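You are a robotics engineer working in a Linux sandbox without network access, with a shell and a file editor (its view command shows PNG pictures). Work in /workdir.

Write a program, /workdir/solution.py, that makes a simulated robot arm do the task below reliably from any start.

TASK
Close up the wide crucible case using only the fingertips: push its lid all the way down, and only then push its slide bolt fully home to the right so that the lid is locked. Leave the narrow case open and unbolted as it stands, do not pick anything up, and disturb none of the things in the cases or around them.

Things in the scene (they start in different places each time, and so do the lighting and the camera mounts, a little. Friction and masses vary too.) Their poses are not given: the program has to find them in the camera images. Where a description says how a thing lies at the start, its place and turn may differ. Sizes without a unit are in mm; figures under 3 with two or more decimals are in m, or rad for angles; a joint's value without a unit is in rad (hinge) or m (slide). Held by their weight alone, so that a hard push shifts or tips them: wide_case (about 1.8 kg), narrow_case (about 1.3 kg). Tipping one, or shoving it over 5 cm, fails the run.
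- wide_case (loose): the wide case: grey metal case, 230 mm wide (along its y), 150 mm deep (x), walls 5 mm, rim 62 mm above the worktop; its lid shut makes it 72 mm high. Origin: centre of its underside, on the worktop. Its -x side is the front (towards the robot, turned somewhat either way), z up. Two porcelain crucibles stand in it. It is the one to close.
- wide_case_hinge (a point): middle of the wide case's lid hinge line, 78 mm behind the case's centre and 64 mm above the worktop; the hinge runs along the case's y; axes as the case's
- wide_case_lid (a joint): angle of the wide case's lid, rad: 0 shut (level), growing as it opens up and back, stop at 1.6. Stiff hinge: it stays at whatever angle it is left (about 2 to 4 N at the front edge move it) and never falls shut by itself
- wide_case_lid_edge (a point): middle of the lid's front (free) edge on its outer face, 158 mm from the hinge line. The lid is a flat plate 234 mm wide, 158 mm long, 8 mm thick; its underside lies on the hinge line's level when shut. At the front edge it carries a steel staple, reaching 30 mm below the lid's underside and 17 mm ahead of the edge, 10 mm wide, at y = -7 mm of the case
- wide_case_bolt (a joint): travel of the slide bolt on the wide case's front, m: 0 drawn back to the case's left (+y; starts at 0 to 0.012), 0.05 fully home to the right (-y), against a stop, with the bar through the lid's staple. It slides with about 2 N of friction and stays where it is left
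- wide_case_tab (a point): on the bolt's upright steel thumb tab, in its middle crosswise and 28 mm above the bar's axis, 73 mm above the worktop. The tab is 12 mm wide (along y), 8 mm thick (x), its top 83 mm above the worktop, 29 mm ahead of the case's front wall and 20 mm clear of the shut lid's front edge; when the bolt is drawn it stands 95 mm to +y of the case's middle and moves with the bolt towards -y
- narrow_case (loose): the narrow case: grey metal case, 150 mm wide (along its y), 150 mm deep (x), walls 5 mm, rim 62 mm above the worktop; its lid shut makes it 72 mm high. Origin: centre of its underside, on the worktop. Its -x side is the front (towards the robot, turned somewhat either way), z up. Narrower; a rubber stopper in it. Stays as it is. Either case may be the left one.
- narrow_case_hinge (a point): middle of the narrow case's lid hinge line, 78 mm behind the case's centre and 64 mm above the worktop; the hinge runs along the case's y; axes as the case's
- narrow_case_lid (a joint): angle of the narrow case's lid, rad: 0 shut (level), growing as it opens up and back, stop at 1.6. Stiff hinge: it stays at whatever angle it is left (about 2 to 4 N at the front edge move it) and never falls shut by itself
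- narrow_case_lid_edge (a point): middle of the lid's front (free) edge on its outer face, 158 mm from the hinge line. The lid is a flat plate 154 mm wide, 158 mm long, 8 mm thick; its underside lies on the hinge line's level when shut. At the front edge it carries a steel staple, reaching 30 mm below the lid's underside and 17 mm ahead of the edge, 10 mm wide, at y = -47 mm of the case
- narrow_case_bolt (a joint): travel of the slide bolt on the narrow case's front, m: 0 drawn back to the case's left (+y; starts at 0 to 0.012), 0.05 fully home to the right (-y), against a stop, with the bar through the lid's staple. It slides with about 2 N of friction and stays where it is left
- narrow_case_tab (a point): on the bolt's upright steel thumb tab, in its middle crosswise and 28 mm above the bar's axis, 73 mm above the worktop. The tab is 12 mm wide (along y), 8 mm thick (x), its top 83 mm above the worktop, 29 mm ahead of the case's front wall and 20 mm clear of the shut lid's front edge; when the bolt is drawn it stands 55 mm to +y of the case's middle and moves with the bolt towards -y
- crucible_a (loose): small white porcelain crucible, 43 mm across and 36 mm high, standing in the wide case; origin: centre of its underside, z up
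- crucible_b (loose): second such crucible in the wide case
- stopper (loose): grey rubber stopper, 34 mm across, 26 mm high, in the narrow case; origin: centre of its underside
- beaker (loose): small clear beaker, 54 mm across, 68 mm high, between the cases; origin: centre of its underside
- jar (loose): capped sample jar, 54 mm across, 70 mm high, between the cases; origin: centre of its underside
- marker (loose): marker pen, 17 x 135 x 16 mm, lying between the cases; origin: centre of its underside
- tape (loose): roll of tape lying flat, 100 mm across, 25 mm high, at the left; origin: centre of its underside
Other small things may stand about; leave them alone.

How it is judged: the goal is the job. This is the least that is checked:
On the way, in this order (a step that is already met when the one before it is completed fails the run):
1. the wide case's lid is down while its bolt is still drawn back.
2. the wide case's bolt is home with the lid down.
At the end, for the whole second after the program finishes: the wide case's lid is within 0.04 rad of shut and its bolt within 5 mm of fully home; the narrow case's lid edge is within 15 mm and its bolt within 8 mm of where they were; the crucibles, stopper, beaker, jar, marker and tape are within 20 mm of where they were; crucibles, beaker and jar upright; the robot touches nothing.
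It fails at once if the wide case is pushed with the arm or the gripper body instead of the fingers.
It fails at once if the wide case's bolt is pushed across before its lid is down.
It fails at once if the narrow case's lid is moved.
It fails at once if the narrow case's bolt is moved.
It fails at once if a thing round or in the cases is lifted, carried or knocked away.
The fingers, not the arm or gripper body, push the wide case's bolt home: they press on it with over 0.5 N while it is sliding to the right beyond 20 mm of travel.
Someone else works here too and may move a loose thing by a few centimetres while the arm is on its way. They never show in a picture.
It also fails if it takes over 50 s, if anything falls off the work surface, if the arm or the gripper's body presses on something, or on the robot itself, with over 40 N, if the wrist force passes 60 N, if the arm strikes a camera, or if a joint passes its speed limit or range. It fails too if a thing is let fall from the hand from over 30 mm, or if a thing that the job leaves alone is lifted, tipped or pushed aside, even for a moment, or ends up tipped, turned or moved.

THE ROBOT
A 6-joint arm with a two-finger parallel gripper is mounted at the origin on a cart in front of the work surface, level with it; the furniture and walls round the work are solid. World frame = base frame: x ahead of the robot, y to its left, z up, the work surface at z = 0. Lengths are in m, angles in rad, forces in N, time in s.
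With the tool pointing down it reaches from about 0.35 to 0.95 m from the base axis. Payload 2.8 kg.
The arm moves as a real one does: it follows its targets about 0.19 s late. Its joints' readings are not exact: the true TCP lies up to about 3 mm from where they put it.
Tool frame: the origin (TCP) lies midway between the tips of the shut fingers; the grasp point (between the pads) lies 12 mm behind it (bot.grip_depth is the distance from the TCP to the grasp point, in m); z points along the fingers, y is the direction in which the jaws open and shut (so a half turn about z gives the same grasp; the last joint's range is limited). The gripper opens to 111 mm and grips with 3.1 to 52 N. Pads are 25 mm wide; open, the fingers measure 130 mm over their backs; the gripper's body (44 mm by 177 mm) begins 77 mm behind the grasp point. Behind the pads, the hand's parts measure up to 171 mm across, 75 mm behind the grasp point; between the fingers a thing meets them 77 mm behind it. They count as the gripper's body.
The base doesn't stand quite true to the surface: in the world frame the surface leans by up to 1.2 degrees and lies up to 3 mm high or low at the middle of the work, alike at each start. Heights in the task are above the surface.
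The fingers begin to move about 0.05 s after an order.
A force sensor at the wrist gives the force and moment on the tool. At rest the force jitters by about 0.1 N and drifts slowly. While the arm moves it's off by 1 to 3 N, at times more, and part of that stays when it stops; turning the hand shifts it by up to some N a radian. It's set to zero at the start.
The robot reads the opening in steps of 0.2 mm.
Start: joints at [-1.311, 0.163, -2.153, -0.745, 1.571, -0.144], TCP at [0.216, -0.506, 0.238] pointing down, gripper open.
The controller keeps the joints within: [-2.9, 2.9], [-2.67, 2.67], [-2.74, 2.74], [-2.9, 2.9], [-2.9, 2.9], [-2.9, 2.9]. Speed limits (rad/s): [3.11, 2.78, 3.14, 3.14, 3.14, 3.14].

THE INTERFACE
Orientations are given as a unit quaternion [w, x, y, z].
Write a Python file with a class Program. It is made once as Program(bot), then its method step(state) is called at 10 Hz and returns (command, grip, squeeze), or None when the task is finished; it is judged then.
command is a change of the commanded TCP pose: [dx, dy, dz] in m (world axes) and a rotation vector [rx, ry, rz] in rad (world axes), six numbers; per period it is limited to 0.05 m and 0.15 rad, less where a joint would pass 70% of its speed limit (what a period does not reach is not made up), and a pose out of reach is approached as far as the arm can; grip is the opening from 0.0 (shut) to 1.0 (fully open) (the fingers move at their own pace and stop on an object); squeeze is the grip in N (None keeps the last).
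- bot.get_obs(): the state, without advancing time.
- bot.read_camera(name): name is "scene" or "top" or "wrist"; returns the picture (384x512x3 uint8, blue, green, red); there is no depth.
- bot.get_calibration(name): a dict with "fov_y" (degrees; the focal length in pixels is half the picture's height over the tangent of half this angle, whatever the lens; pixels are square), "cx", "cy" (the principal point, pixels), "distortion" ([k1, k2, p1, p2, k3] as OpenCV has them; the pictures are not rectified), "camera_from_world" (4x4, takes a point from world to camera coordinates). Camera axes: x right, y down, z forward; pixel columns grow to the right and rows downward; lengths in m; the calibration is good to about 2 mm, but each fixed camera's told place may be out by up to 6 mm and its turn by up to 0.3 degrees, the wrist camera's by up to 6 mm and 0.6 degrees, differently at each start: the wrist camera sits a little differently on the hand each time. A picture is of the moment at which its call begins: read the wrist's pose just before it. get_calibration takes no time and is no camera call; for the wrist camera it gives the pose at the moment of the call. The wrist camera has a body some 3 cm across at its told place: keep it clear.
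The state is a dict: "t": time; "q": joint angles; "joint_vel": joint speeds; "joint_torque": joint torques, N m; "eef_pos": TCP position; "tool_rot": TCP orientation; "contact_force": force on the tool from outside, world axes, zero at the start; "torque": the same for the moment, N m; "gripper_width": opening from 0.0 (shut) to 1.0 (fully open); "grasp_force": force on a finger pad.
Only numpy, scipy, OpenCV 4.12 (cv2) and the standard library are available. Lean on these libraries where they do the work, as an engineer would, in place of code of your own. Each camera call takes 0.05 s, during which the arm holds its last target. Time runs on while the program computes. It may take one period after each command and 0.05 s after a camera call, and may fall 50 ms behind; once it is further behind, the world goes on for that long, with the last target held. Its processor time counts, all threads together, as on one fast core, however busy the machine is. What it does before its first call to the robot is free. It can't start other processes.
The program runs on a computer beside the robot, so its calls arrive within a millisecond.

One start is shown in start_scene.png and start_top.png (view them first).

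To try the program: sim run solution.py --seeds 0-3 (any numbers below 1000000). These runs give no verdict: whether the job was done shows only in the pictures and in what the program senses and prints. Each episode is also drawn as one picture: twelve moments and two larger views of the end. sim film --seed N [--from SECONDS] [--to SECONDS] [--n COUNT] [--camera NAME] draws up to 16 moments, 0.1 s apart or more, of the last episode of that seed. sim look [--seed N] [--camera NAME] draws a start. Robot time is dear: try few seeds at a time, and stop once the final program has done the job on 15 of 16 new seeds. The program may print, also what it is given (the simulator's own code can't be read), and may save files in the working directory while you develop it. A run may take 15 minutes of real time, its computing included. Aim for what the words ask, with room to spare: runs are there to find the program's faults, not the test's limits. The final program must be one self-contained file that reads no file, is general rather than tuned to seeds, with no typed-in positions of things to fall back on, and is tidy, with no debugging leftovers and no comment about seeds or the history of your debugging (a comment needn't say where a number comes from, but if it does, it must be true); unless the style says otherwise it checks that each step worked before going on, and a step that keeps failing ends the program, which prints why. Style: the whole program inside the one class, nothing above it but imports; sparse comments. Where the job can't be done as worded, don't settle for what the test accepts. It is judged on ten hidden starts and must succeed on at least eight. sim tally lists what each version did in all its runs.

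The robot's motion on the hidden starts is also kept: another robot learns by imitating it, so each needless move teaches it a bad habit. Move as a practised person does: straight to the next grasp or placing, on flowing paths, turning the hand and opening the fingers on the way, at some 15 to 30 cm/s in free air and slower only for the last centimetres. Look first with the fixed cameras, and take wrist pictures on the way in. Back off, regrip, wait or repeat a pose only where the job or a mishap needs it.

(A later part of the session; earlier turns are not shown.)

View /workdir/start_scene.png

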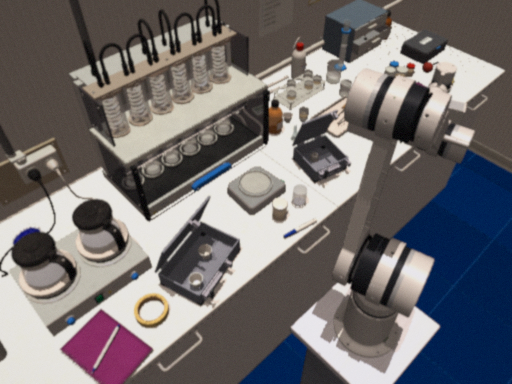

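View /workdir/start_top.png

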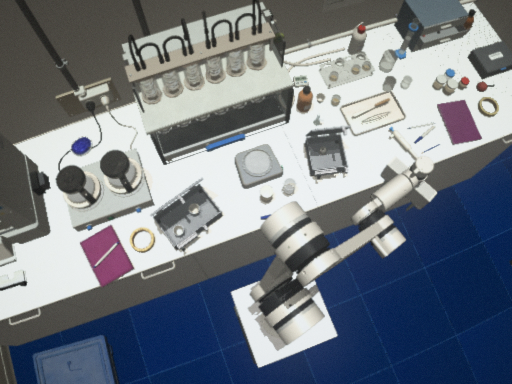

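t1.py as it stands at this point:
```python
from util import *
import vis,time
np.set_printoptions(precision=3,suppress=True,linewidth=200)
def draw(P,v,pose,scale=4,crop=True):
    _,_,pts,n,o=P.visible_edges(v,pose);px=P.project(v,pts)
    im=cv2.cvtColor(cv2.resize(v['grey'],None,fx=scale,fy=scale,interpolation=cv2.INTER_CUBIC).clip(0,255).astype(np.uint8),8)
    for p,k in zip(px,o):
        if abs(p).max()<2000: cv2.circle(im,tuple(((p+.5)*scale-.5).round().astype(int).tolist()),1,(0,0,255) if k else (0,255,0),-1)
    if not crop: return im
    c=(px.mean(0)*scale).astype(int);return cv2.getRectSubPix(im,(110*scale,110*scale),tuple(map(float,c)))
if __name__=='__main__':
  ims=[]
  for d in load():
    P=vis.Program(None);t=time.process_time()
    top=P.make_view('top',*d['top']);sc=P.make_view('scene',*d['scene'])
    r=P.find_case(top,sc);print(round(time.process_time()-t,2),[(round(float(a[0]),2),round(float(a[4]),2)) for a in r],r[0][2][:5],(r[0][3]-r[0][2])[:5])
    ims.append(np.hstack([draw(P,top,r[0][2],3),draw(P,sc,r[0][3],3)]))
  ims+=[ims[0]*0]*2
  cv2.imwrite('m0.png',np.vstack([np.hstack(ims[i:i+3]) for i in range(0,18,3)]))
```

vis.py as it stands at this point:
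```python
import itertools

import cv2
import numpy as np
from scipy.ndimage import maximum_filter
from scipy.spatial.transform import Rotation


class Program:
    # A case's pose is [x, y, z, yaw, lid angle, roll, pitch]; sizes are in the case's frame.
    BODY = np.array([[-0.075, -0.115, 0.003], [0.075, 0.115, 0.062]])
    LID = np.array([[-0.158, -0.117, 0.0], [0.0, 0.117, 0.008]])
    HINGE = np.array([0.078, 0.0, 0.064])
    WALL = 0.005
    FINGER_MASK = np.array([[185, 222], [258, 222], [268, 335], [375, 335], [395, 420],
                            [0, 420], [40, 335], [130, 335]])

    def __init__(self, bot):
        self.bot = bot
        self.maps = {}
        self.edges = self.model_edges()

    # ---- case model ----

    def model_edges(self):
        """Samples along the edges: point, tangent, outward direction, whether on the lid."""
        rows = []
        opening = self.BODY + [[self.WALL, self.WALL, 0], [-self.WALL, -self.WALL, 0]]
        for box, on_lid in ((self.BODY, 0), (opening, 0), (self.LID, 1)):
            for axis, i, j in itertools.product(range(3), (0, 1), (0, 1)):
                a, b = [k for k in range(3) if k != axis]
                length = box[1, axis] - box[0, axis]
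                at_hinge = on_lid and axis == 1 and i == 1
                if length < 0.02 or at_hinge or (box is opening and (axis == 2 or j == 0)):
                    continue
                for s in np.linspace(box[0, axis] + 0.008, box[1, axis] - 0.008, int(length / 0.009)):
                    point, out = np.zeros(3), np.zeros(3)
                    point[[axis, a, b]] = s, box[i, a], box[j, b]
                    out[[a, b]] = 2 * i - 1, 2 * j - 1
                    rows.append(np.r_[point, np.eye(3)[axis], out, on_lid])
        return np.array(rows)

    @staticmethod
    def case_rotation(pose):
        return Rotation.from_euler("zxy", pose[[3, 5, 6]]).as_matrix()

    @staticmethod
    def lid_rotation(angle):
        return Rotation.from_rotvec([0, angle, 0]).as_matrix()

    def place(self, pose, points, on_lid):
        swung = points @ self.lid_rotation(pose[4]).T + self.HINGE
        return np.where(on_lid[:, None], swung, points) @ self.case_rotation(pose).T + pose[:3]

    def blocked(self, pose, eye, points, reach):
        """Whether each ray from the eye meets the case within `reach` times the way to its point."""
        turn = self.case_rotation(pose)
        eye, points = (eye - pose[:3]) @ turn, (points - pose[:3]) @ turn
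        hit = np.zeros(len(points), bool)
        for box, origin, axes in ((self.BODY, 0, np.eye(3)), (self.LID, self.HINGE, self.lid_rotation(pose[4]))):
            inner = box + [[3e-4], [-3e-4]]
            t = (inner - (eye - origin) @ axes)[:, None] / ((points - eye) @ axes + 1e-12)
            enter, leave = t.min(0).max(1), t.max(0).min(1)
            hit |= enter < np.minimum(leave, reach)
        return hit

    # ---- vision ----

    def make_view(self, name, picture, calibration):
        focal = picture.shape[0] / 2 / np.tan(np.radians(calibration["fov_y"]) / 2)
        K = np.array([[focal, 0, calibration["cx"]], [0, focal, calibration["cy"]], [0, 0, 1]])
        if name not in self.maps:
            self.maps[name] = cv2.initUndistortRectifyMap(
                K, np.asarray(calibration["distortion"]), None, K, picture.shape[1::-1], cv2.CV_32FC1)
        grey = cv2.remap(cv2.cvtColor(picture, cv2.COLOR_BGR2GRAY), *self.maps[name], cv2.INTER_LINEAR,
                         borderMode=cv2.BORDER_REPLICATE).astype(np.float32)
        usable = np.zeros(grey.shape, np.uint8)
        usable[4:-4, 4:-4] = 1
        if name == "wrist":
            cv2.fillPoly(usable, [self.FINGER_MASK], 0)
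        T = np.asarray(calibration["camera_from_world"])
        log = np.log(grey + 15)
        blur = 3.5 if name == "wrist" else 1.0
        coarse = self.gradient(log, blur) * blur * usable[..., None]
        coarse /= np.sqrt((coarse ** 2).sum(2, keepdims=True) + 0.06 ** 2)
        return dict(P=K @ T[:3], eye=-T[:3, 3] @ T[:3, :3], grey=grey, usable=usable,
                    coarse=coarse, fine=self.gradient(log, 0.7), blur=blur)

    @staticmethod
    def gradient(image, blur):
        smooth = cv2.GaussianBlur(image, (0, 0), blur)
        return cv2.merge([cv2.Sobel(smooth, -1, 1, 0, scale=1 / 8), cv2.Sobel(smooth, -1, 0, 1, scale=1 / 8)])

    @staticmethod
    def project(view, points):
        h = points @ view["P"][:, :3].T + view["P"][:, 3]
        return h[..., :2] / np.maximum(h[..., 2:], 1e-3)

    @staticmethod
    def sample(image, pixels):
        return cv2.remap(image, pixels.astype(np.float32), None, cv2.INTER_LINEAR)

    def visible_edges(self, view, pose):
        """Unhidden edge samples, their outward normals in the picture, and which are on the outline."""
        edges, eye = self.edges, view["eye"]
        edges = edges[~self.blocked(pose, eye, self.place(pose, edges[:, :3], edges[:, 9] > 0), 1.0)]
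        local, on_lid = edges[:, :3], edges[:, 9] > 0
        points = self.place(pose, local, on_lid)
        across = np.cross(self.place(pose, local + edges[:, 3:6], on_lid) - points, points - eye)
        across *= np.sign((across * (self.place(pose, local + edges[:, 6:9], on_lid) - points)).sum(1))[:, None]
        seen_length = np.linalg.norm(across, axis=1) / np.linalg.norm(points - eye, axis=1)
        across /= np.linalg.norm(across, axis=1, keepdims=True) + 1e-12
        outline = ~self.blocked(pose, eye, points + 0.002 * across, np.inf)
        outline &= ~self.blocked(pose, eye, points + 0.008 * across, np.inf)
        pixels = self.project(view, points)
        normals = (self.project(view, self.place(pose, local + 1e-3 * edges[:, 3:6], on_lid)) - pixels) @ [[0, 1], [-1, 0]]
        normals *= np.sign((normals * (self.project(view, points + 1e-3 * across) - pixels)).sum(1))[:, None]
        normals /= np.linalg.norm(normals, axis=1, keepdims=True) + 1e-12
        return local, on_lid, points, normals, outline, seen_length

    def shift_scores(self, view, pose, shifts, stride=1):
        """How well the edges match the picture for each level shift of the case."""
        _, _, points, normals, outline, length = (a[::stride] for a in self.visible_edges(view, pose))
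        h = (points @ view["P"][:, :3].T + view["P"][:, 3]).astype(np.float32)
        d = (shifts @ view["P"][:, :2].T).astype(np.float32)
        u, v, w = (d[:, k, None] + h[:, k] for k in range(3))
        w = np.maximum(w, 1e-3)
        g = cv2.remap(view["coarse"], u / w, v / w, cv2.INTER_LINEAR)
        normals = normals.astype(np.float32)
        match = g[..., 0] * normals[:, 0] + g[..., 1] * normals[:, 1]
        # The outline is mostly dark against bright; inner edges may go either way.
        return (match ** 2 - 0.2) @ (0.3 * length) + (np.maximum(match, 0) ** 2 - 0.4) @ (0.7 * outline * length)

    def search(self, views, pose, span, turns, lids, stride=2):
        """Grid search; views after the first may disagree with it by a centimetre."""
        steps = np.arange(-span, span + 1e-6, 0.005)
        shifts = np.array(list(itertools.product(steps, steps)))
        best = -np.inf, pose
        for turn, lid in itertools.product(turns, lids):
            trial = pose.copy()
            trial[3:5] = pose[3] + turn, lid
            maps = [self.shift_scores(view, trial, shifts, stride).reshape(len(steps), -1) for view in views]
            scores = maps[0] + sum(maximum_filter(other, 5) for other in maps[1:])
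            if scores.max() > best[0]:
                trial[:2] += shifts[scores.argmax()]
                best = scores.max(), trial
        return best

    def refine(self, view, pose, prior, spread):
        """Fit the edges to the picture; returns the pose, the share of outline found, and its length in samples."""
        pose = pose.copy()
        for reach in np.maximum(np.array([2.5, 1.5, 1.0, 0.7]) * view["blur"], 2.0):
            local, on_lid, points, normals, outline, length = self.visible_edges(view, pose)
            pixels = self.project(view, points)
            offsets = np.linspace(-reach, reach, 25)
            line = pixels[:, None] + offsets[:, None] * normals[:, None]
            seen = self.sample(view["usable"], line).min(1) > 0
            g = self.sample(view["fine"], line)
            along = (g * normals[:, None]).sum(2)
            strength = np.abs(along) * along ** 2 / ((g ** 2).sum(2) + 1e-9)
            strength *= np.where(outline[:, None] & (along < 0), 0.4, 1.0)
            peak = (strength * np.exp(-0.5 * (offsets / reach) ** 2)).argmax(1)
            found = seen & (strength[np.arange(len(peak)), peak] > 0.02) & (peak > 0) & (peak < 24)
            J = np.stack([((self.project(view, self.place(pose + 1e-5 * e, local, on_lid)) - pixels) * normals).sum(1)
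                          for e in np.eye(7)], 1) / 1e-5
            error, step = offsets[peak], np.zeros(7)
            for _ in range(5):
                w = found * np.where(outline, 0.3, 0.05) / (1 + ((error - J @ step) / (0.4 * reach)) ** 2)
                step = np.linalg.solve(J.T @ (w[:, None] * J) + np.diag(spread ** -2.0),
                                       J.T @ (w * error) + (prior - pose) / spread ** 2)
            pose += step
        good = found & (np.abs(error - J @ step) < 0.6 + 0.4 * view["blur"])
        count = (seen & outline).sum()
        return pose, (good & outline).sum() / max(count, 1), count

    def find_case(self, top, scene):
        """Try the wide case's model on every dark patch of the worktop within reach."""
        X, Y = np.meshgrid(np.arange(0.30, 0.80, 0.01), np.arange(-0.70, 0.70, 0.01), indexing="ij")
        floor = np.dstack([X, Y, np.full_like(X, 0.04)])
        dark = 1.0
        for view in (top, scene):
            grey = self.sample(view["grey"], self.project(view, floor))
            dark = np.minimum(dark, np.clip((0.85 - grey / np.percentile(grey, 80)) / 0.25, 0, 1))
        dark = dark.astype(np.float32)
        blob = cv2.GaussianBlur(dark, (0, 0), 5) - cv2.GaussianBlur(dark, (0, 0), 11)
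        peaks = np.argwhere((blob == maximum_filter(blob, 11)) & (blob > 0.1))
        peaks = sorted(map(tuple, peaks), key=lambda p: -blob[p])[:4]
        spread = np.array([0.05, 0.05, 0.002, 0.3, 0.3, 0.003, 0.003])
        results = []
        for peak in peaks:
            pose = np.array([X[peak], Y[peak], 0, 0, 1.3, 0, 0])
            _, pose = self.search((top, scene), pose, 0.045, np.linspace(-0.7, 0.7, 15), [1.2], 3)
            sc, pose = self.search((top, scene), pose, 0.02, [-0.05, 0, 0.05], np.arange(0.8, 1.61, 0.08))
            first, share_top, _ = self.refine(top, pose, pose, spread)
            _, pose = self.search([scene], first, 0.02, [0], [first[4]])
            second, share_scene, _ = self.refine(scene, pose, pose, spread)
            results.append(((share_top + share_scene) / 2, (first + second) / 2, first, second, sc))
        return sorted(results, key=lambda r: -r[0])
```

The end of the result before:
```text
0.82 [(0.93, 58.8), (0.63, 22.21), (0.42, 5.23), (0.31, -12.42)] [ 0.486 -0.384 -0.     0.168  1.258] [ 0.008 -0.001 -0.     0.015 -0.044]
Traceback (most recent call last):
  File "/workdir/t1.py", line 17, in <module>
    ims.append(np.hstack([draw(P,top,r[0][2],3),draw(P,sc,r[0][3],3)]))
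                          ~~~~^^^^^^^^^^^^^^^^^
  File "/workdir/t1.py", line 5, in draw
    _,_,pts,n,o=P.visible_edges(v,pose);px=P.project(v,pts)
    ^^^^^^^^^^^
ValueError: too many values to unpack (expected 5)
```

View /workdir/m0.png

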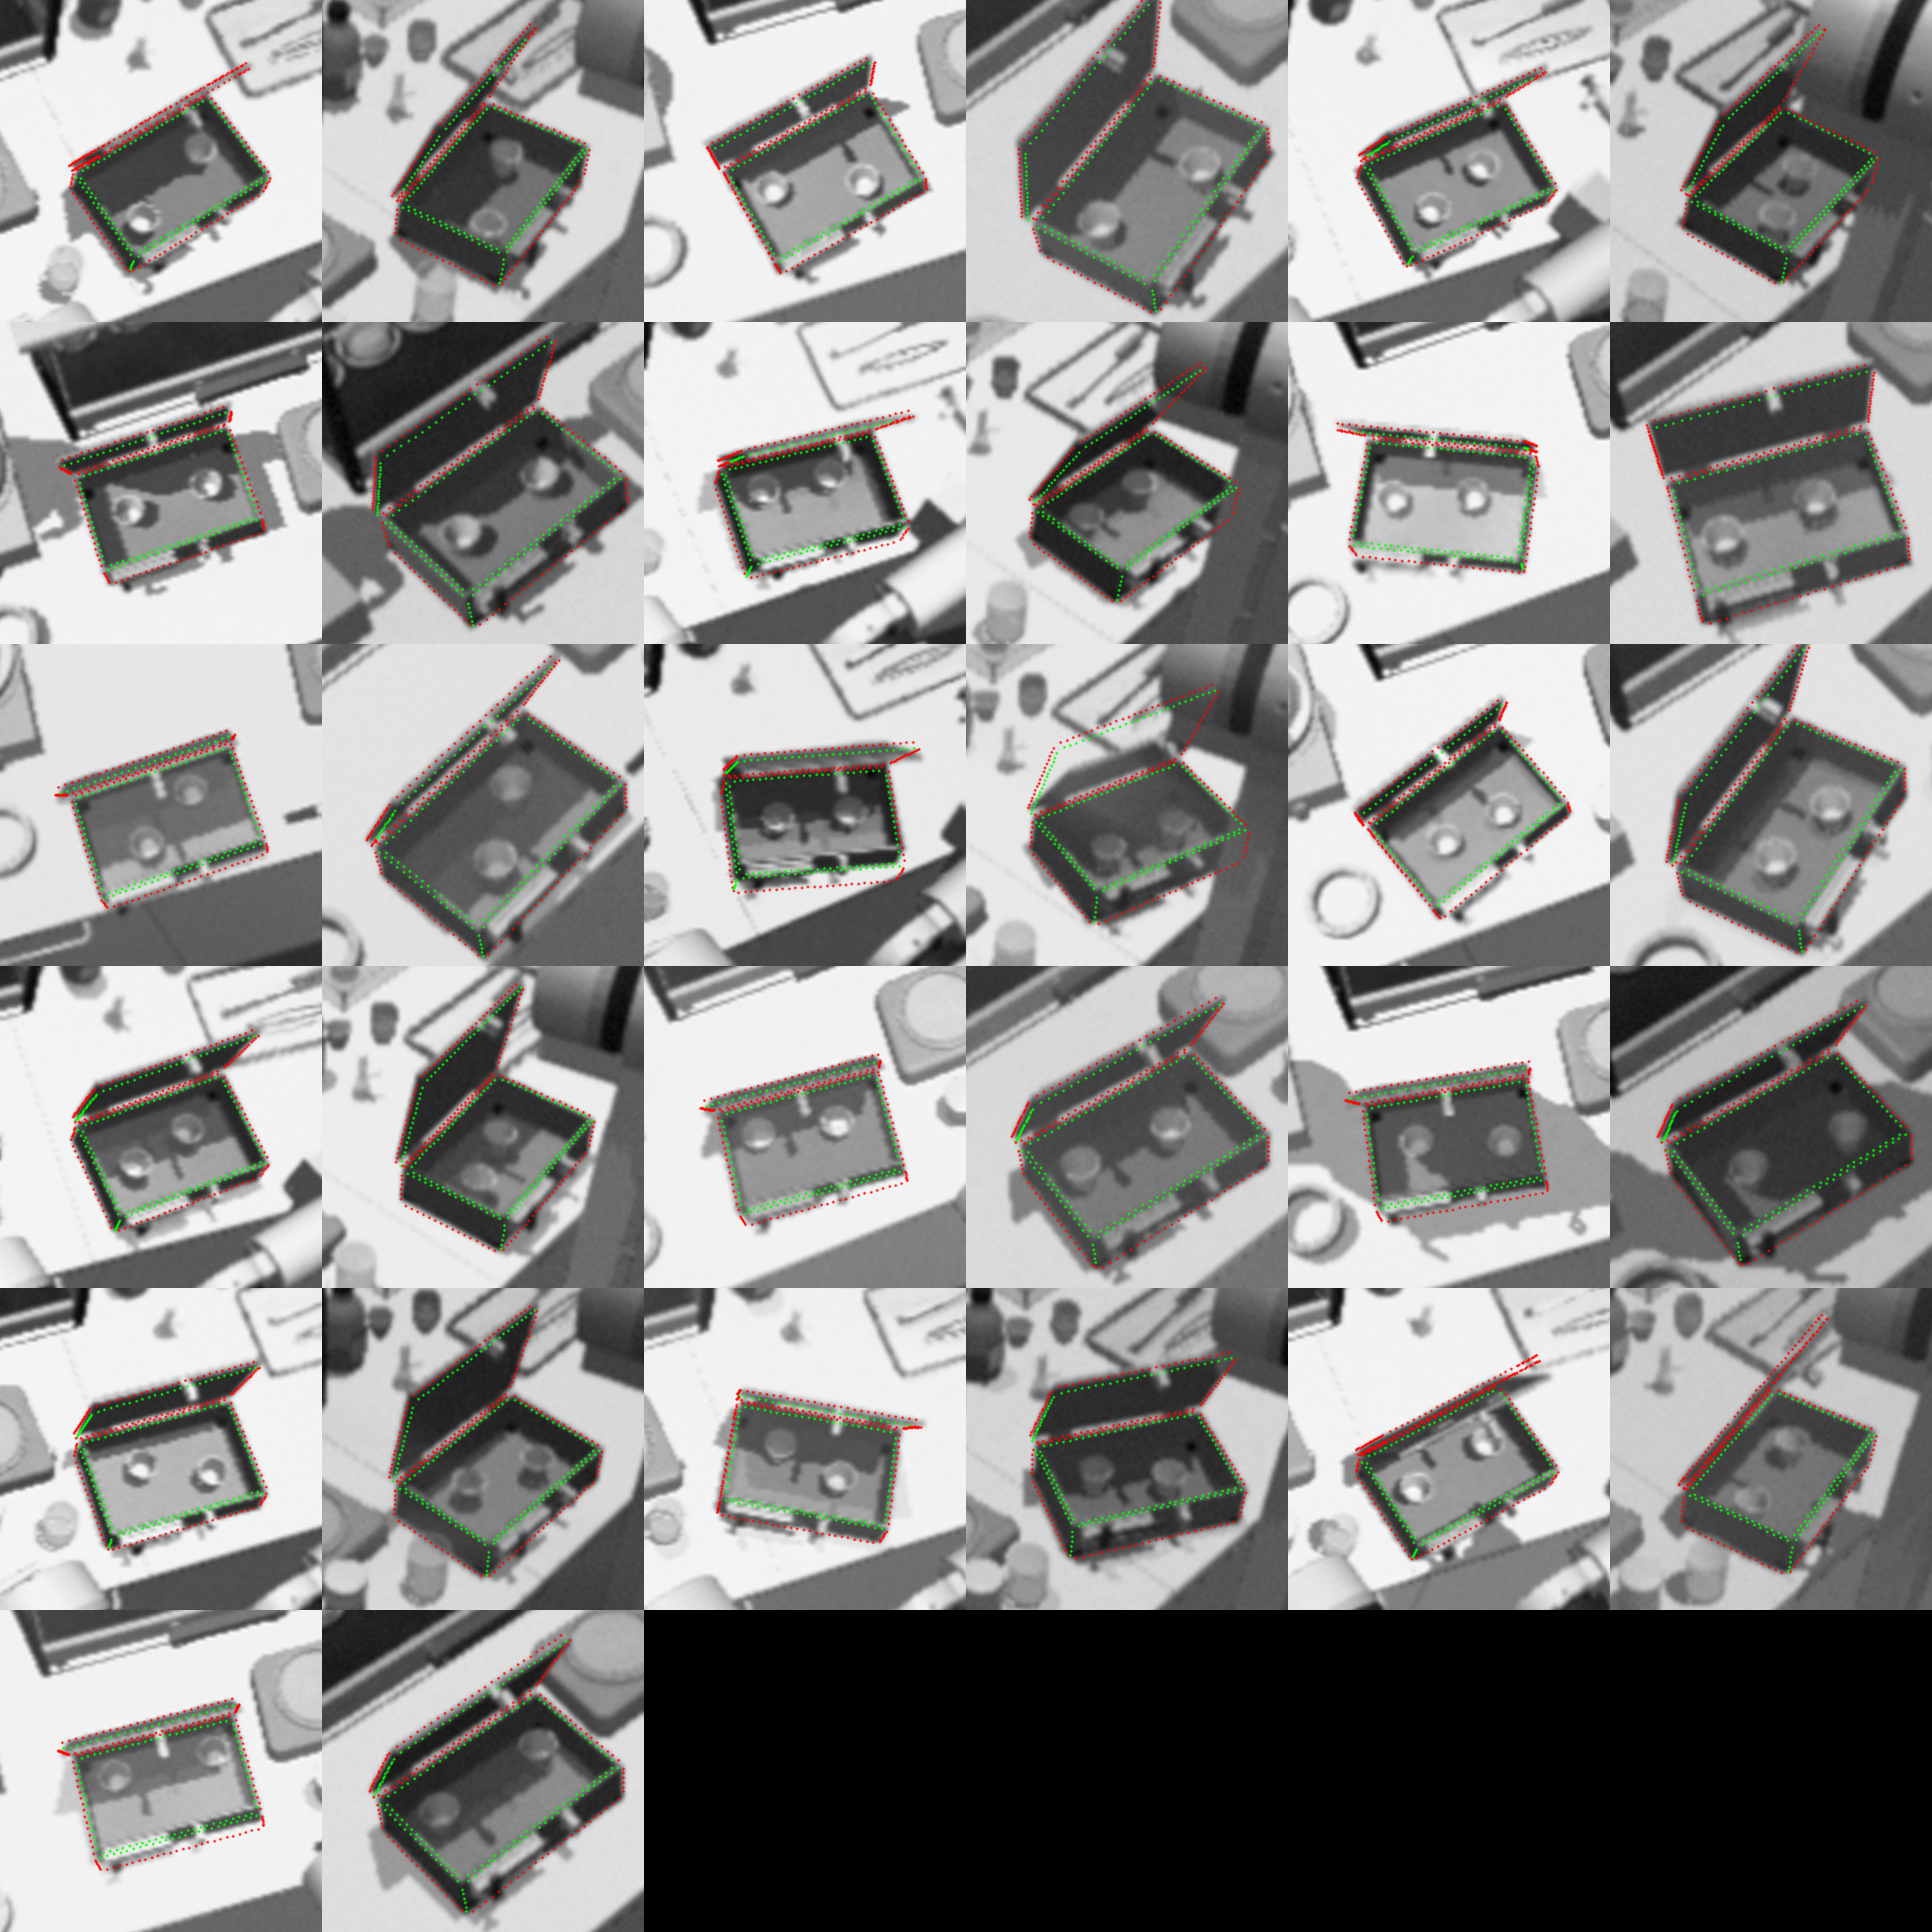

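```bash
cd /workdir; sed -i 's/_,_,pts,n,o=/_,_,pts,n,o,_=/' t1.py; OMP_NUM_THREADS=1 python3 t1.py
```

View /workdir/m0.png

```text
0.79 [(0.93, 58.8), (0.63, 22.21), (0.42, 5.23), (0.31, -12.42)] [ 0.486 -0.384 -0.     0.168  1.258] [ 0.008 -0.001 -0.     0.015 -0.044]
0.77 [(0.92, 39.33), (0.49, 7.17), (0.39, 11.48), (0.29, -18.27)] [ 0.505  0.144 -0.     0.219  1.28 ] [-0.024  0.    -0.     0.006  0.088]
0.73 [(0.83, 53.3), (0.6, 18.36), (0.45, 8.28), (0.28, -13.33)] [ 0.461 -0.483 -0.     0.105  1.31 ] [ 0.006  0.006 -0.     0.019 -0.008]
0.74 [(0.88, 52.42), (0.68, 18.64), (0.3, -17.67), (0.26, -0.99)] [ 0.6    0.143 -0.    -0.005  1.228] [-0.012  0.008 -0.     0.021 -0.003]
0.73 [(0.81, 50.91), (0.5, 12.16), (0.46, 8.77), (0.32, -13.12)] [ 0.448 -0.461 -0.    -0.11   1.184] [ 0.013 -0.001 -0.     0.042 -0.073]
0.7 [(0.94, 63.62), (0.6, 14.44), (0.45, 6.05), (0.44, 5.13)] [ 0.49   0.191 -0.    -0.465  1.278] [ 0.008  0.002 -0.001  0.012 -0.003]
0.77 [(0.96, 49.45), (0.6, 18.07), (0.5, 3.63), (0.35, -12.83)] [ 0.435  0.189 -0.     0.074  1.152] [ 0.008  0.003  0.    -0.006 -0.049]
0.71 [(0.77, 43.65), (0.54, 18.11), (0.45, 1.55), (0.36, -14.17)] [ 0.466 -0.423 -0.    -0.236  1.017] [-0.009  0.001 -0.    -0.054 -0.018]
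0.69 [(0.96, 65.91), (0.62, 20.09), (0.34, 1.63), (0.25, -13.56)] [ 0.486  0.183 -0.     0.345  1.281] [ 0.011 -0.001 -0.     0.002  0.009]
0.69 [(0.92, 65.16), (0.6, 21.16), (0.44, 16.17), (0.21, -18.65)] [ 0.471 -0.437 -0.     0.099  1.404] [-0.011  0.008 -0.     0.007  0.004]
0.68 [(0.91, 46.16), (0.55, 16.29), (0.33, 1.52), (0.3, -13.94)] [ 0.488  0.124 -0.    -0.103  1.127] [ 0.004 -0.001 -0.     0.003 -0.031]
0.69 [(0.93, 52.03), (0.55, 18.27), (0.47, 9.97), (0.28, -15.23)] [ 0.517  0.144 -0.    -0.114  1.095] [ 0.005 -0.    -0.     0.017 -0.019]
0.69 [(0.96, 46.93), (0.52, 11.27), (0.47, 10.17), (0.33, -13.16)] [ 0.47  -0.356 -0.    -0.003  1.377] [ 0.002 -0.006 -0.     0.001  0.016]
0.68 [(0.94, 58.14), (0.51, 10.47), (0.45, 9.38), (0.27, -14.32)] [ 0.487 -0.376 -0.    -0.53   1.128] [-0.008 -0.002 -0.     0.026 -0.01 ]
0.77 [(0.87, 45.18), (0.68, 20.88), (0.31, -3.32), (0.21, -13.44)] [ 0.463 -0.385 -0.     0.16   1.103] [-0.001  0.001 -0.     0.013  0.018]
0.78 [(0.92, 52.76), (0.59, 17.85), (0.47, 10.58), (0.26, -0.04)] [ 0.521  0.124 -0.    -0.006  1.121] [ 0.    -0.006 -0.    -0.006 -0.066]
```

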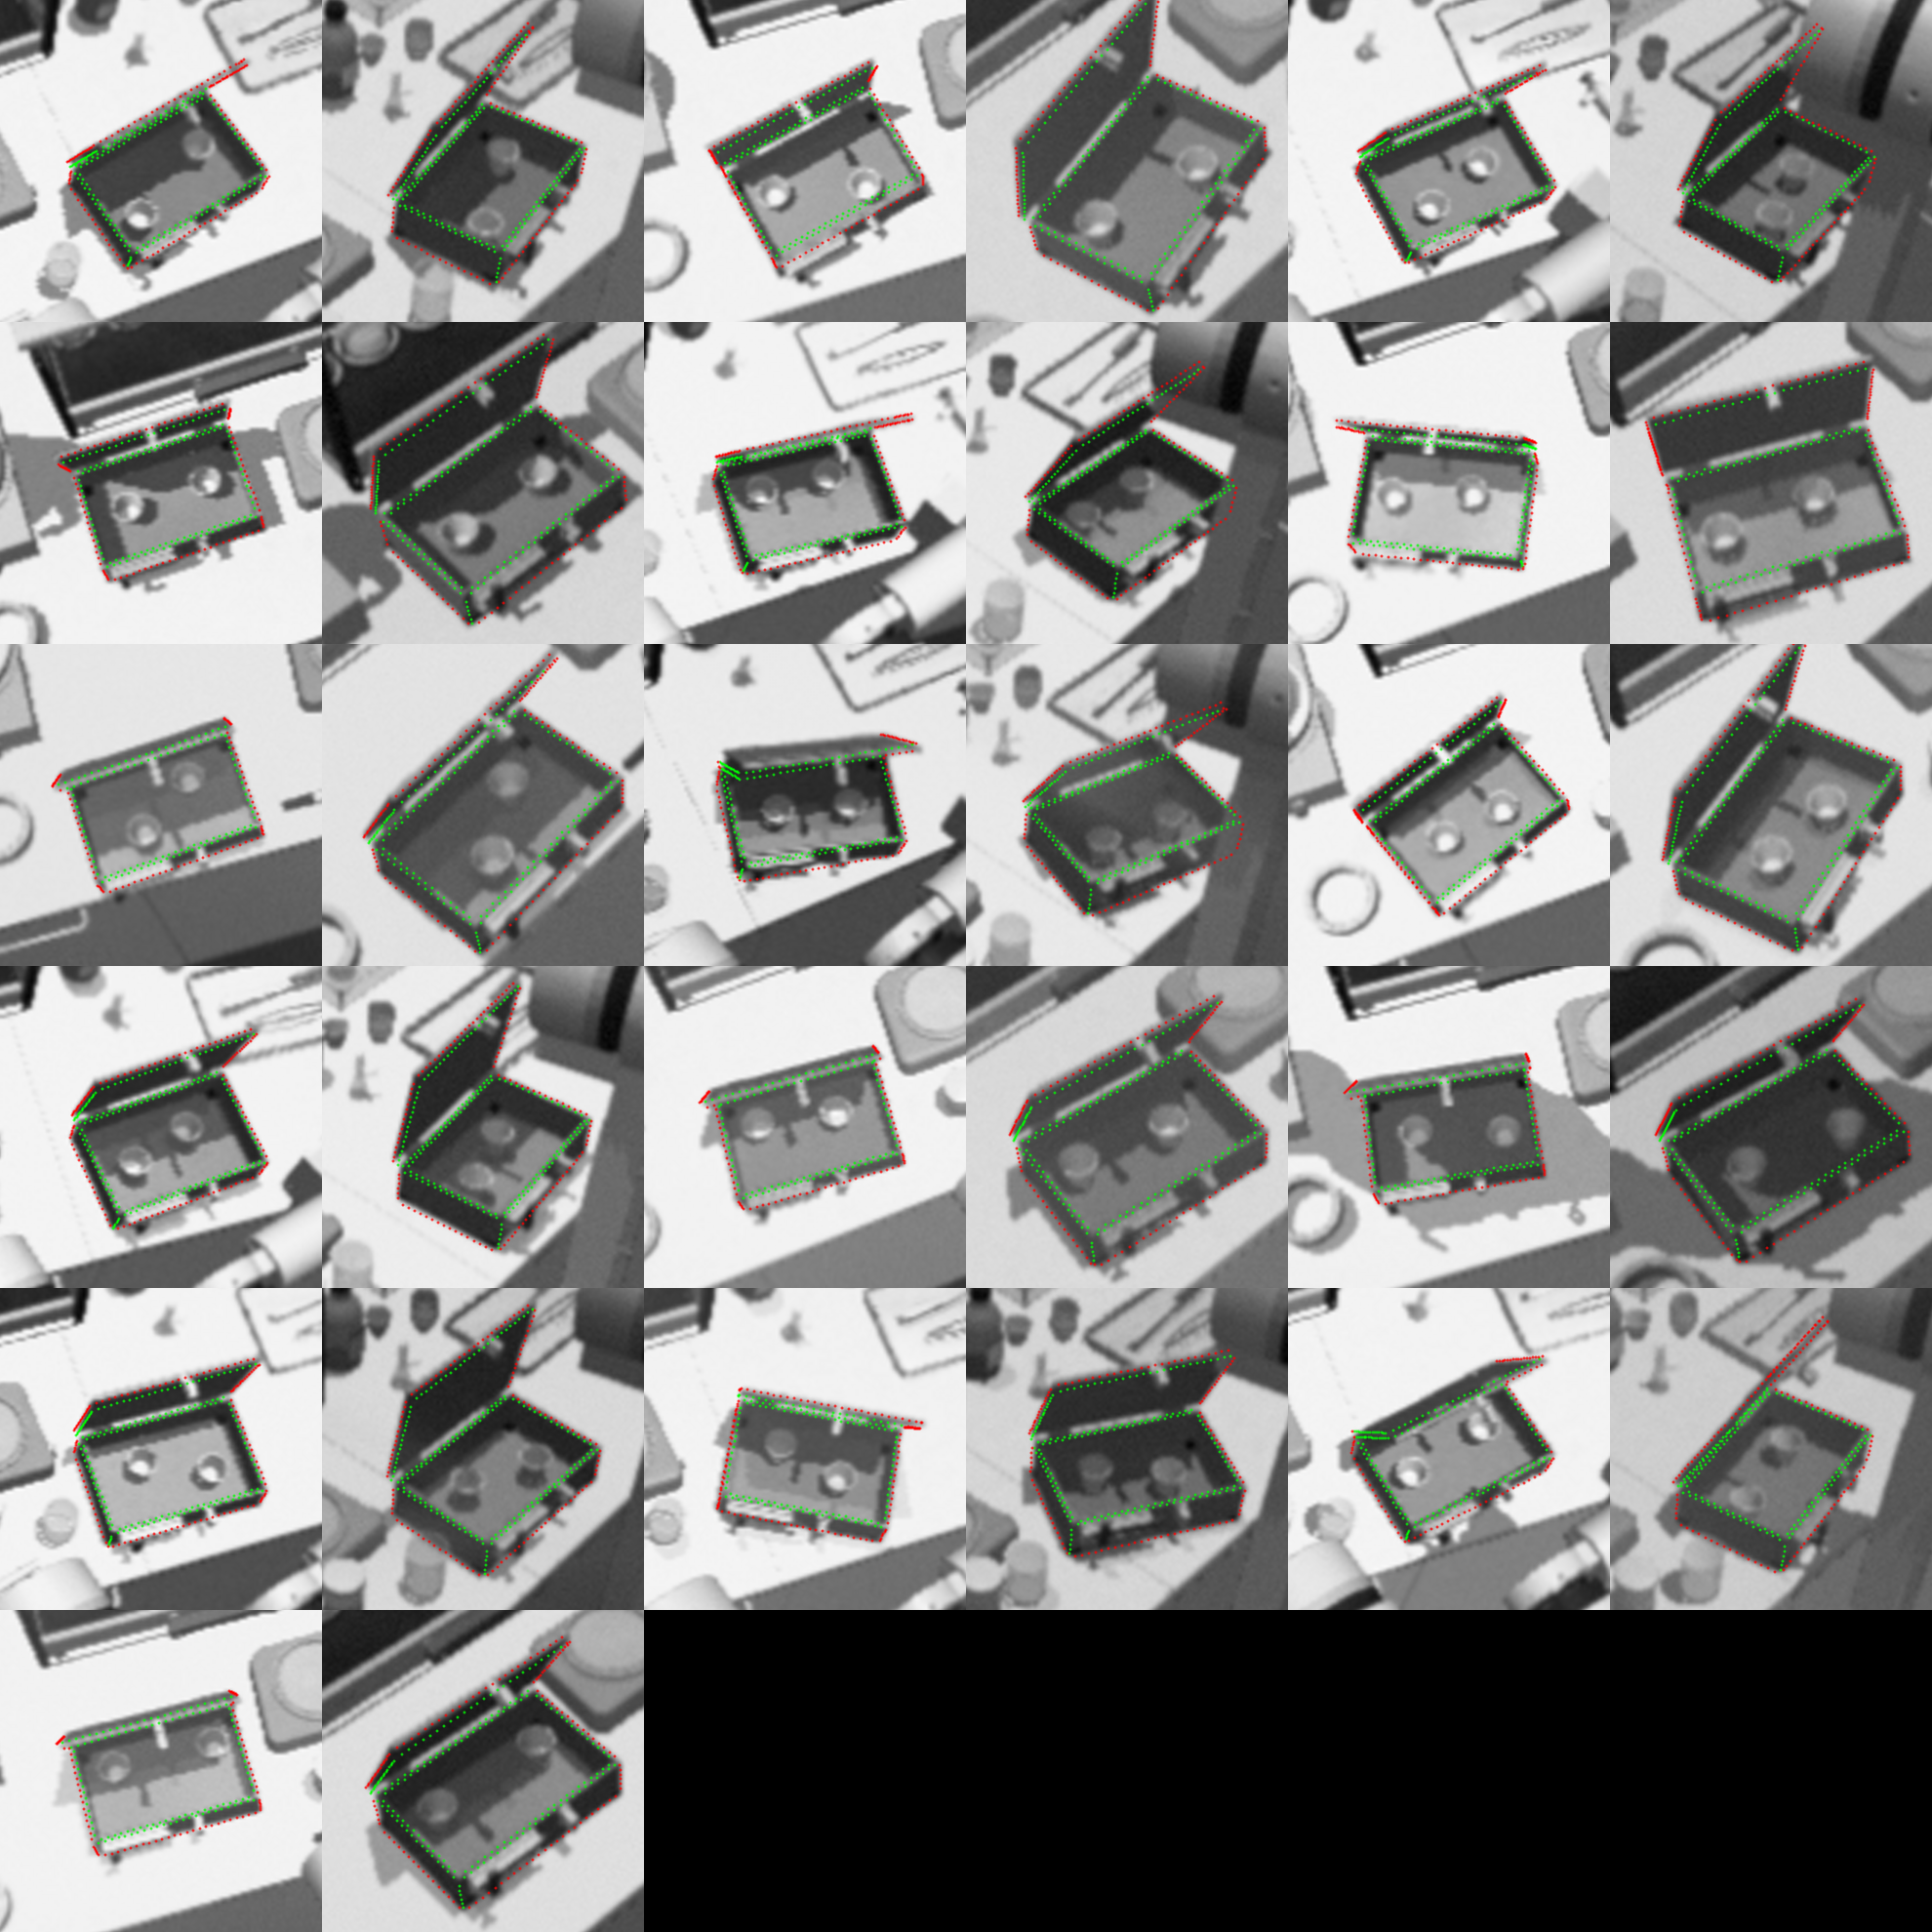

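```bash
cd /workdir; python3 - <<'E'
s=open('vis.py').read()
s=s.replace("at_hinge = on_lid and axis == 1 and i == 1","at_hinge = on_lid and axis == 1 and (i, j) == (1, 0)")
s=s.replace("from scipy.ndimage","from scipy.interpolate import BSpline\nfrom scipy.ndimage")
s=s.replace("""        self.edges = self.model_edges()
""","""        self.edges = self.model_edges()
        self.job = self.run()

    def step(self, state):
        self.state = state
        return next(self.job, None)
""")
s=s.replace("""    def __init__""","""    CRUISE = 0.285
    PUSH_RADIUS = 0.135
    PUSH_Y = 0.03
    TIP = np.array([0.011, 0.008])

    def __init__""")
a=s.index("        spread = np.array([0.05, 0.05, 0.002")
s=s[:a]+'''        views = top, scene
        guesses = [self.search(views, np.array([X[p], Y[p], 0, 0, 0, 0, 0]), 0.045, np.linspace(-0.7, 0.7, 13), [1.2], 3)
                   for p in peaks]
        guesses.sort(key=lambda guess: -guess[0])
        guesses = [self.search(views, pose, 0.02, [-0.04, 0.04], np.arange(0.8, 1.61, 0.1)) for _, pose in guesses[:2]]
        if not guesses:
            return None
        pose = max(guesses, key=lambda guess: guess[0])[1]
        spread = np.array([0.05, 0.05, 0.002, 0.3, 0.3, 0.003, 0.003])
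        fits = []
        for view in views:
            start = self.search([view], pose, 0.015, [0], [pose[4]])[1]
            fits.append(self.refine(view, start, start, spread))
        if fits[0][1] + fits[1][1] < 1.3:
            return None
        return (fits[0][0] + fits[1][0]) / 2

    def look(self, name):
        calibration = self.bot.get_calibration(name)
        return self.make_view(name, self.bot.read_camera(name), calibration)

    def track(self, view, shut):
        pose = self.case
        _, pose = self.search([view], pose, 0.05, [-0.1, 0, 0.1], [pose[4]])
        if not shut:
            _, pose = self.search([view], pose, 0.015, [0], pose[4] + np.linspace(-0.12, 0.12, 5))
        prior = pose.copy()
        prior[[2, 5, 6]] = 0
        spread = np.array([0.02, 0.02, 0.004, 0.1, 0.002 if shut else 0.1, 0.008, 0.008])
        pose, share, count = self.refine(view, pose, prior, spread)
        print('track', round(self.state['t'],2), pose.round(4), round(share,2), count)
        if share > 0.65 and count > 35:
            self.case = pose
            return True
        return False

    # ---- motion ----

    def to_world(self, point):
        return self.case[:3] + self.case_rotation(self.case) @ point

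    def command(self, position, yaw):
        move = position - self.target
        move *= min(1, 0.045 / (np.linalg.norm(move) + 1e-9))
        turn = np.clip(yaw - self.yaw, -0.14, 0.14)
        self.target, self.yaw = self.target + move, self.yaw + turn
        return np.r_[move, 0, 0, turn], 0.0, 20.0

    def follow(self, plan, watch):
        """Run along the spline that plan() lays out as [x, y, z, yaw, speed] points, until watch() says stop."""
        index, speed, slack, last = 0.0, 0.0, np.zeros(4), self.state["t"]
        grid = np.arange(400)
        here = np.r_[self.target, self.yaw]
        while index < grid[-1]:
            if watch(index / grid[-1]):
                return True
            control = np.array(plan())
            knots = np.r_[0, 0, np.linspace(0, grid[-1], len(control) - 1), grid[-1], grid[-1]]
            curve = BSpline(knots, control, 2)
            path = curve(grid)
            way = np.r_[0, np.cumsum(np.linalg.norm(np.diff(path[:, :3], axis=0), axis=1))]
            done = np.interp(index, grid, way)
            dt = 0.1 + min(self.bot.get_obs()["t"] - self.state["t"], 0.05)
            ahead = grid >= int(index)
            allowed = np.sqrt(path[ahead, 4] ** 2 + 2 * 0.4 * np.maximum(way[ahead] - done - speed * dt / 2, 0)).min()
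            speed = min(speed + 0.6 * dt, allowed)
            slack = here - curve(index)[:4]
            slack *= 1 - min(0.5, 0.012 / (np.linalg.norm(slack[:3]) + 1e-9))
            index = np.interp(done + speed * dt, way, grid)
            here = curve(index)[:4] + slack
            yield self.command(here[:3], here[3])
        return False

    def on_lid(self, angle, radius):
        point = self.lid_rotation(angle) @ [-radius, self.PUSH_Y, self.LID[1, 2]] + self.HINGE
        return self.to_world(point + [self.TIP[0], 0, 0])

    def shut_lid(self):
        start, yaw0 = self.target.copy(), self.yaw

        def plan():
            yaw, wide = self.case[3], self.case[4] + 0.16
            behind = self.on_lid(wide, self.PUSH_RADIUS + 0.012)
            above = np.r_[behind[:2], self.CRUISE]
            across = np.r_[above[:2] - start[:2], 0]
            near = above - 0.08 * across / np.linalg.norm(across)
            points = [[*start, yaw0, 0.3],
                      [*(start + 0.2 * across)[:2], self.CRUISE, yaw0 + 0.2 * (yaw - yaw0), 0.3],
                      [*near, yaw, 0.2], [*above, yaw, 0.12], [*behind, yaw, 0.09]]
            angles = np.r_[np.linspace(wide - 0.1, 0.3, 8), 0.12, 0.06]
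            speeds = [0.06, 0.10, 0.15, 0.15, 0.15, 0.15, 0.15, 0.12, 0.04, 0.012]
            points += [[*self.on_lid(a, self.PUSH_RADIUS), yaw, v] for a, v in zip(angles, speeds)]
            return points + [[*(self.on_lid(0, self.PUSH_RADIUS) - [0, 0, 0.018]), yaw, 0.012]]

        def watch(progress):
            tcp = self.state["eef_pos"]
            if progress < 3.2 / 14 and np.linalg.norm((tcp - self.on_lid(self.case[4], 0.158))[:2]) < 0.2:
                self.track(self.look("wrist"), False)
            f = self.state["contact_force"]
            return np.linalg.norm(f) > 14 or (progress > 0.8 and f[2] > 9)

        yield from self.follow(plan, watch)
        print('touch', (self.state['eef_pos'] - self.on_lid(0, self.PUSH_RADIUS)).round(4))
        self.case[4] = 0
        self.lid_top = self.state["eef_pos"][2]

    def slide_bolt(self):
        start, yaw0 = self.target.copy(), self.yaw

        def plan():
            yaw = self.case[3]
            def at(y, z, v):
                return [*self.to_world([-0.106, y, 0.072])[:2], self.lid_top + z, yaw, v]
            return [[*start, yaw0, 0.15], [*start[:2], self.lid_top + 0.035, yaw0, 0.15],
                    at(0.124, 0.045, 0.10), at(0.124, 0.010, 0.06), at(0.124, -0.001, 0.04), at(0.110, -0.001, 0.04),
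                    at(0.085, -0.001, 0.05), at(0.072, -0.001, 0.02), at(0.066, -0.001, 0.01), at(0.046, -0.001, 0.01)]

        def watch(progress):
            if 0.1 < progress < 0.36:
                self.track(self.look("wrist"), True)
            f = self.state["contact_force"] @ self.case_rotation(self.case)
            return progress > 0.3 and (f[1] > 6 or np.linalg.norm(f) > 12)

        hit = yield from self.follow(plan, watch)
        print('stop', hit, ((self.state['eef_pos'] - self.case[:3]) @ self.case_rotation(self.case)).round(4))
        p = self.target.copy(); left = self.case_rotation(self.case)[:, 1]
        yield from self.follow(lambda: [[*p, self.yaw, .1], [*(p + 0.015 * left), self.yaw, .1], [*(p + 0.02 * left + [0, 0, 0.07]), self.yaw, 0.03]], lambda u: False)
        for _ in range(3):
            self.track(self.look("wrist"), True)
            yield self.command(self.target, self.yaw)

    def run(self):
        self.target = np.array(self.state["eef_pos"])
        forward = Rotation.from_quat(self.state["tool_rot"], scalar_first=True).apply([1, 0, 0])
        self.yaw = np.arctan2(forward[1], forward[0])
        self.case = self.find_case(self.look("top"), self.look("scene"))
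        print('case', self.case.round(4))
        yield from self.shut_lid()
        yield from self.slide_bolt()
'''
open('solution.py','w').write(s)
E
cat > wrap.txt <<'E'


import pickle
Base = Program
class Program(Base):
    def __init__(self, bot):
        np.set_printoptions(suppress=True, linewidth=200)
        self.log = dict(steps=[], pics=[])
        super().__init__(bot)
    def make_view(self, name, picture, calibration):
        self.log['pics'].append((name, picture, calibration, self.state, None if getattr(self, 'case', None) is None else self.case.copy()))
        return super().make_view(name, picture, calibration)
    def step(self, state):
        out = super().step(state)
        self.log['steps'].append((state, self.target.copy(), None if self.case is None else self.case.copy()))
        if out is None:
            for n in ('wrist', 'top', 'scene'):
                self.log[n] = (self.bot.get_calibration(n), self.bot.read_camera(n))[::-1]
            tag = '%04d' % (self.log['pics'][0][1].sum() % 10000)
            print('log', tag)
            pickle.dump(self.log, open('data/run_%s.pkl' % tag, 'wb'))
        return out
E
cat solution.py wrap.txt > dev.py; sim run dev.py --seeds 1-2
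```

```text
seed 1: ran (13.79 s, 0.14 s of it while the program computed)
  peaks (forces smoothed over 0.04 s; joint_speed as a share of its limit): {'wrist_N': 29.28, 'joint_speed': 0.24}
  printed:
    case [ 0.491  -0.3843 -0.0002  0.1797  1.23    0.0003  0.0001]
    track 1.14 [ 0.4905 -0.3938 -0.0071  0.1695  1.1823 -0.0007 -0.0083] 0.96 78
    track 1.29 [ 0.4916 -0.3946 -0.007   0.1525  1.2398 -0.0025 -0.0019] 0.91 56
    track 1.44 [ 0.4925 -0.3943 -0.0093  0.1788  1.2318 -0.0018  0.    ] 0.99 73
    track 1.59 [ 0.4881 -0.3941 -0.0028  0.1766  1.2946  0.0002  0.0007] 0.82 98
    track 1.74 [ 0.4875 -0.3946 -0.0038  0.1768  1.241   0.0048  0.0046] 0.98 101
    track 1.89 [ 0.487  -0.3953 -0.0036  0.1777  1.2431  0.0046  0.0032] 1.0 96
    track 2.04 [ 0.4869 -0.3956 -0.0034  0.1772  1.2447  0.0041  0.0024] 0.97 91
    track 2.19 [ 0.4875 -0.3956 -0.0029  0.1755  1.2313  0.0041  0.0078] 0.97 88
    track 2.34 [ 0.4891 -0.3954 -0.0042  0.1776  1.2276  0.0044 -0.0007] 0.96 109
    touch [ 0.001  -0.0006  0.0034]
    track 5.69 [ 0.4904 -0.3955 -0.      0.1803  0.0001  0.0019  0.0022] 1.0 32
    track 5.84 [ 0.4904 -0.3956 -0.      0.1801  0.0001  0.0012  0.0013] 1.0 31
    track 5.99 [ 0.4904 -0.3955 -0.      0.1801  0.      0.0005  0.0005] 1.0 27
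    track 6.14 [ 0.4904 -0.3954 -0.      0.1748 -0.     -0.     -0.    ] 1.0 25
    track 6.29 [ 0.4894 -0.3924 -0.      0.1797  0.      0.0009  0.0006] 0.93 28
    track 6.44 [ 0.4802 -0.3964 -0.      0.0823  0.      0.0001  0.0001] 0.54 26
    track 6.59 [ 0.4801 -0.3908 -0.      0.0875 -0.     -0.0001 -0.0001] 0.42 26
    track 6.74 [ 0.4801 -0.39   -0.      0.0925 -0.     -0.0002 -0.0001] 0.38 24
    stop False [-0.1062  0.0469  0.0749]
    track 11.89 [ 0.4927 -0.3993 -0.0001  0.232   0.      0.0003  0.0006] 0.97 32
    track 12.04 [ 0.4926 -0.3993 -0.0001  0.2322  0.      0.0002  0.0004] 0.97 33
    track 12.19 [ 0.4926 -0.3993 -0.0001  0.2322  0.      0.0002  0.0005] 0.97 33
    log 2808
seed 2: ran (15.4 s, 0.15 s of it while the program computed)
  peaks (forces smoothed over 0.04 s; joint_speed as a share of its limit): {'wrist_N': 27.69, 'joint_speed': 0.19}
  printed:
    case [ 0.5947  0.1464 -0.0003  0.0041  1.2245  0.0002 -0.0001]
    track 2.85 [ 0.5879  0.1385 -0.011  -0.0064  1.2616 -0.004  -0.0008] 1.0 74
    track 3.0 [ 0.588   0.1362 -0.0082 -0.018   1.1393  0.0227 -0.0016] 0.96 116
    track 3.15 [ 0.587   0.1372 -0.0088 -0.0137  1.2597  0.0041 -0.0027] 0.97 107
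    track 3.3 [ 0.5871  0.1363 -0.0076 -0.0141  1.2605  0.0023 -0.0055] 1.0 82
    track 3.45 [ 0.5876  0.1359 -0.0054 -0.0095  1.2629 -0.0006 -0.0089] 0.95 88
    track 3.6 [ 0.5888  0.1356 -0.0035 -0.0047  1.2527 -0.0042 -0.0069] 0.96 93
    track 3.75 [ 0.59    0.1353 -0.0024 -0.0041  1.2242 -0.0058  0.003 ] 0.9 91
    track 3.9 [ 0.5905  0.1357 -0.0013 -0.0058  1.2098 -0.0034  0.0083] 0.81 86
    track 4.05 [ 0.5866  0.1357 -0.0012 -0.0078  1.25   -0.0015  0.0015] 0.91 111
    touch [ 0.0011 -0.0004  0.0055]
    track 7.3 [ 0.5849  0.1379 -0.0001 -0.0109 -0.     -0.0001 -0.0001] 0.88 33
    track 7.45 [ 0.5851  0.1373 -0.     -0.0116  0.      0.0001  0.0001] 0.97 32
    track 7.6 [ 0.5849  0.1372 -0.     -0.0097  0.      0.0002  0.0002] 0.87 30
    track 7.75 [ 0.5788  0.1368 -0.     -0.0166 -0.     -0.001  -0.0005] 0.71 28
    track 7.9 [ 0.5688  0.1368 -0.     -0.0157 -0.     -0.001  -0.0003] 0.78 27
    track 8.05 [ 0.5611  0.1368  0.     -0.0121 -0.     -0.0004 -0.0001] 0.77 26
    track 8.2 [ 0.5574  0.1367 -0.     -0.0082  0.      0.0004  0.0001] 0.65 26
    track 8.35 [ 0.5575  0.1366 -0.     -0.0155 -0.     -0.0006 -0.0001] 0.68 25
    stop False [-0.1059  0.0469  0.077 ]
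    track 13.5 [ 0.5893  0.1293 -0.      0.0706  0.      0.      0.0001] 1.0 32
    track 13.65 [ 0.5496  0.1265  0.      0.0644 -0.     -0.0004 -0.0004] 0.56 32
    track 13.8 [ 0.5501  0.1265  0.      0.0617 -0.     -0.0005 -0.0005] 0.55 31
    log 9155
seed 1 drawn, picture: /workdir/pics/film_19_1.png
seed 2 drawn, picture: /workdir/pics/film_19_2.png
2 run
```

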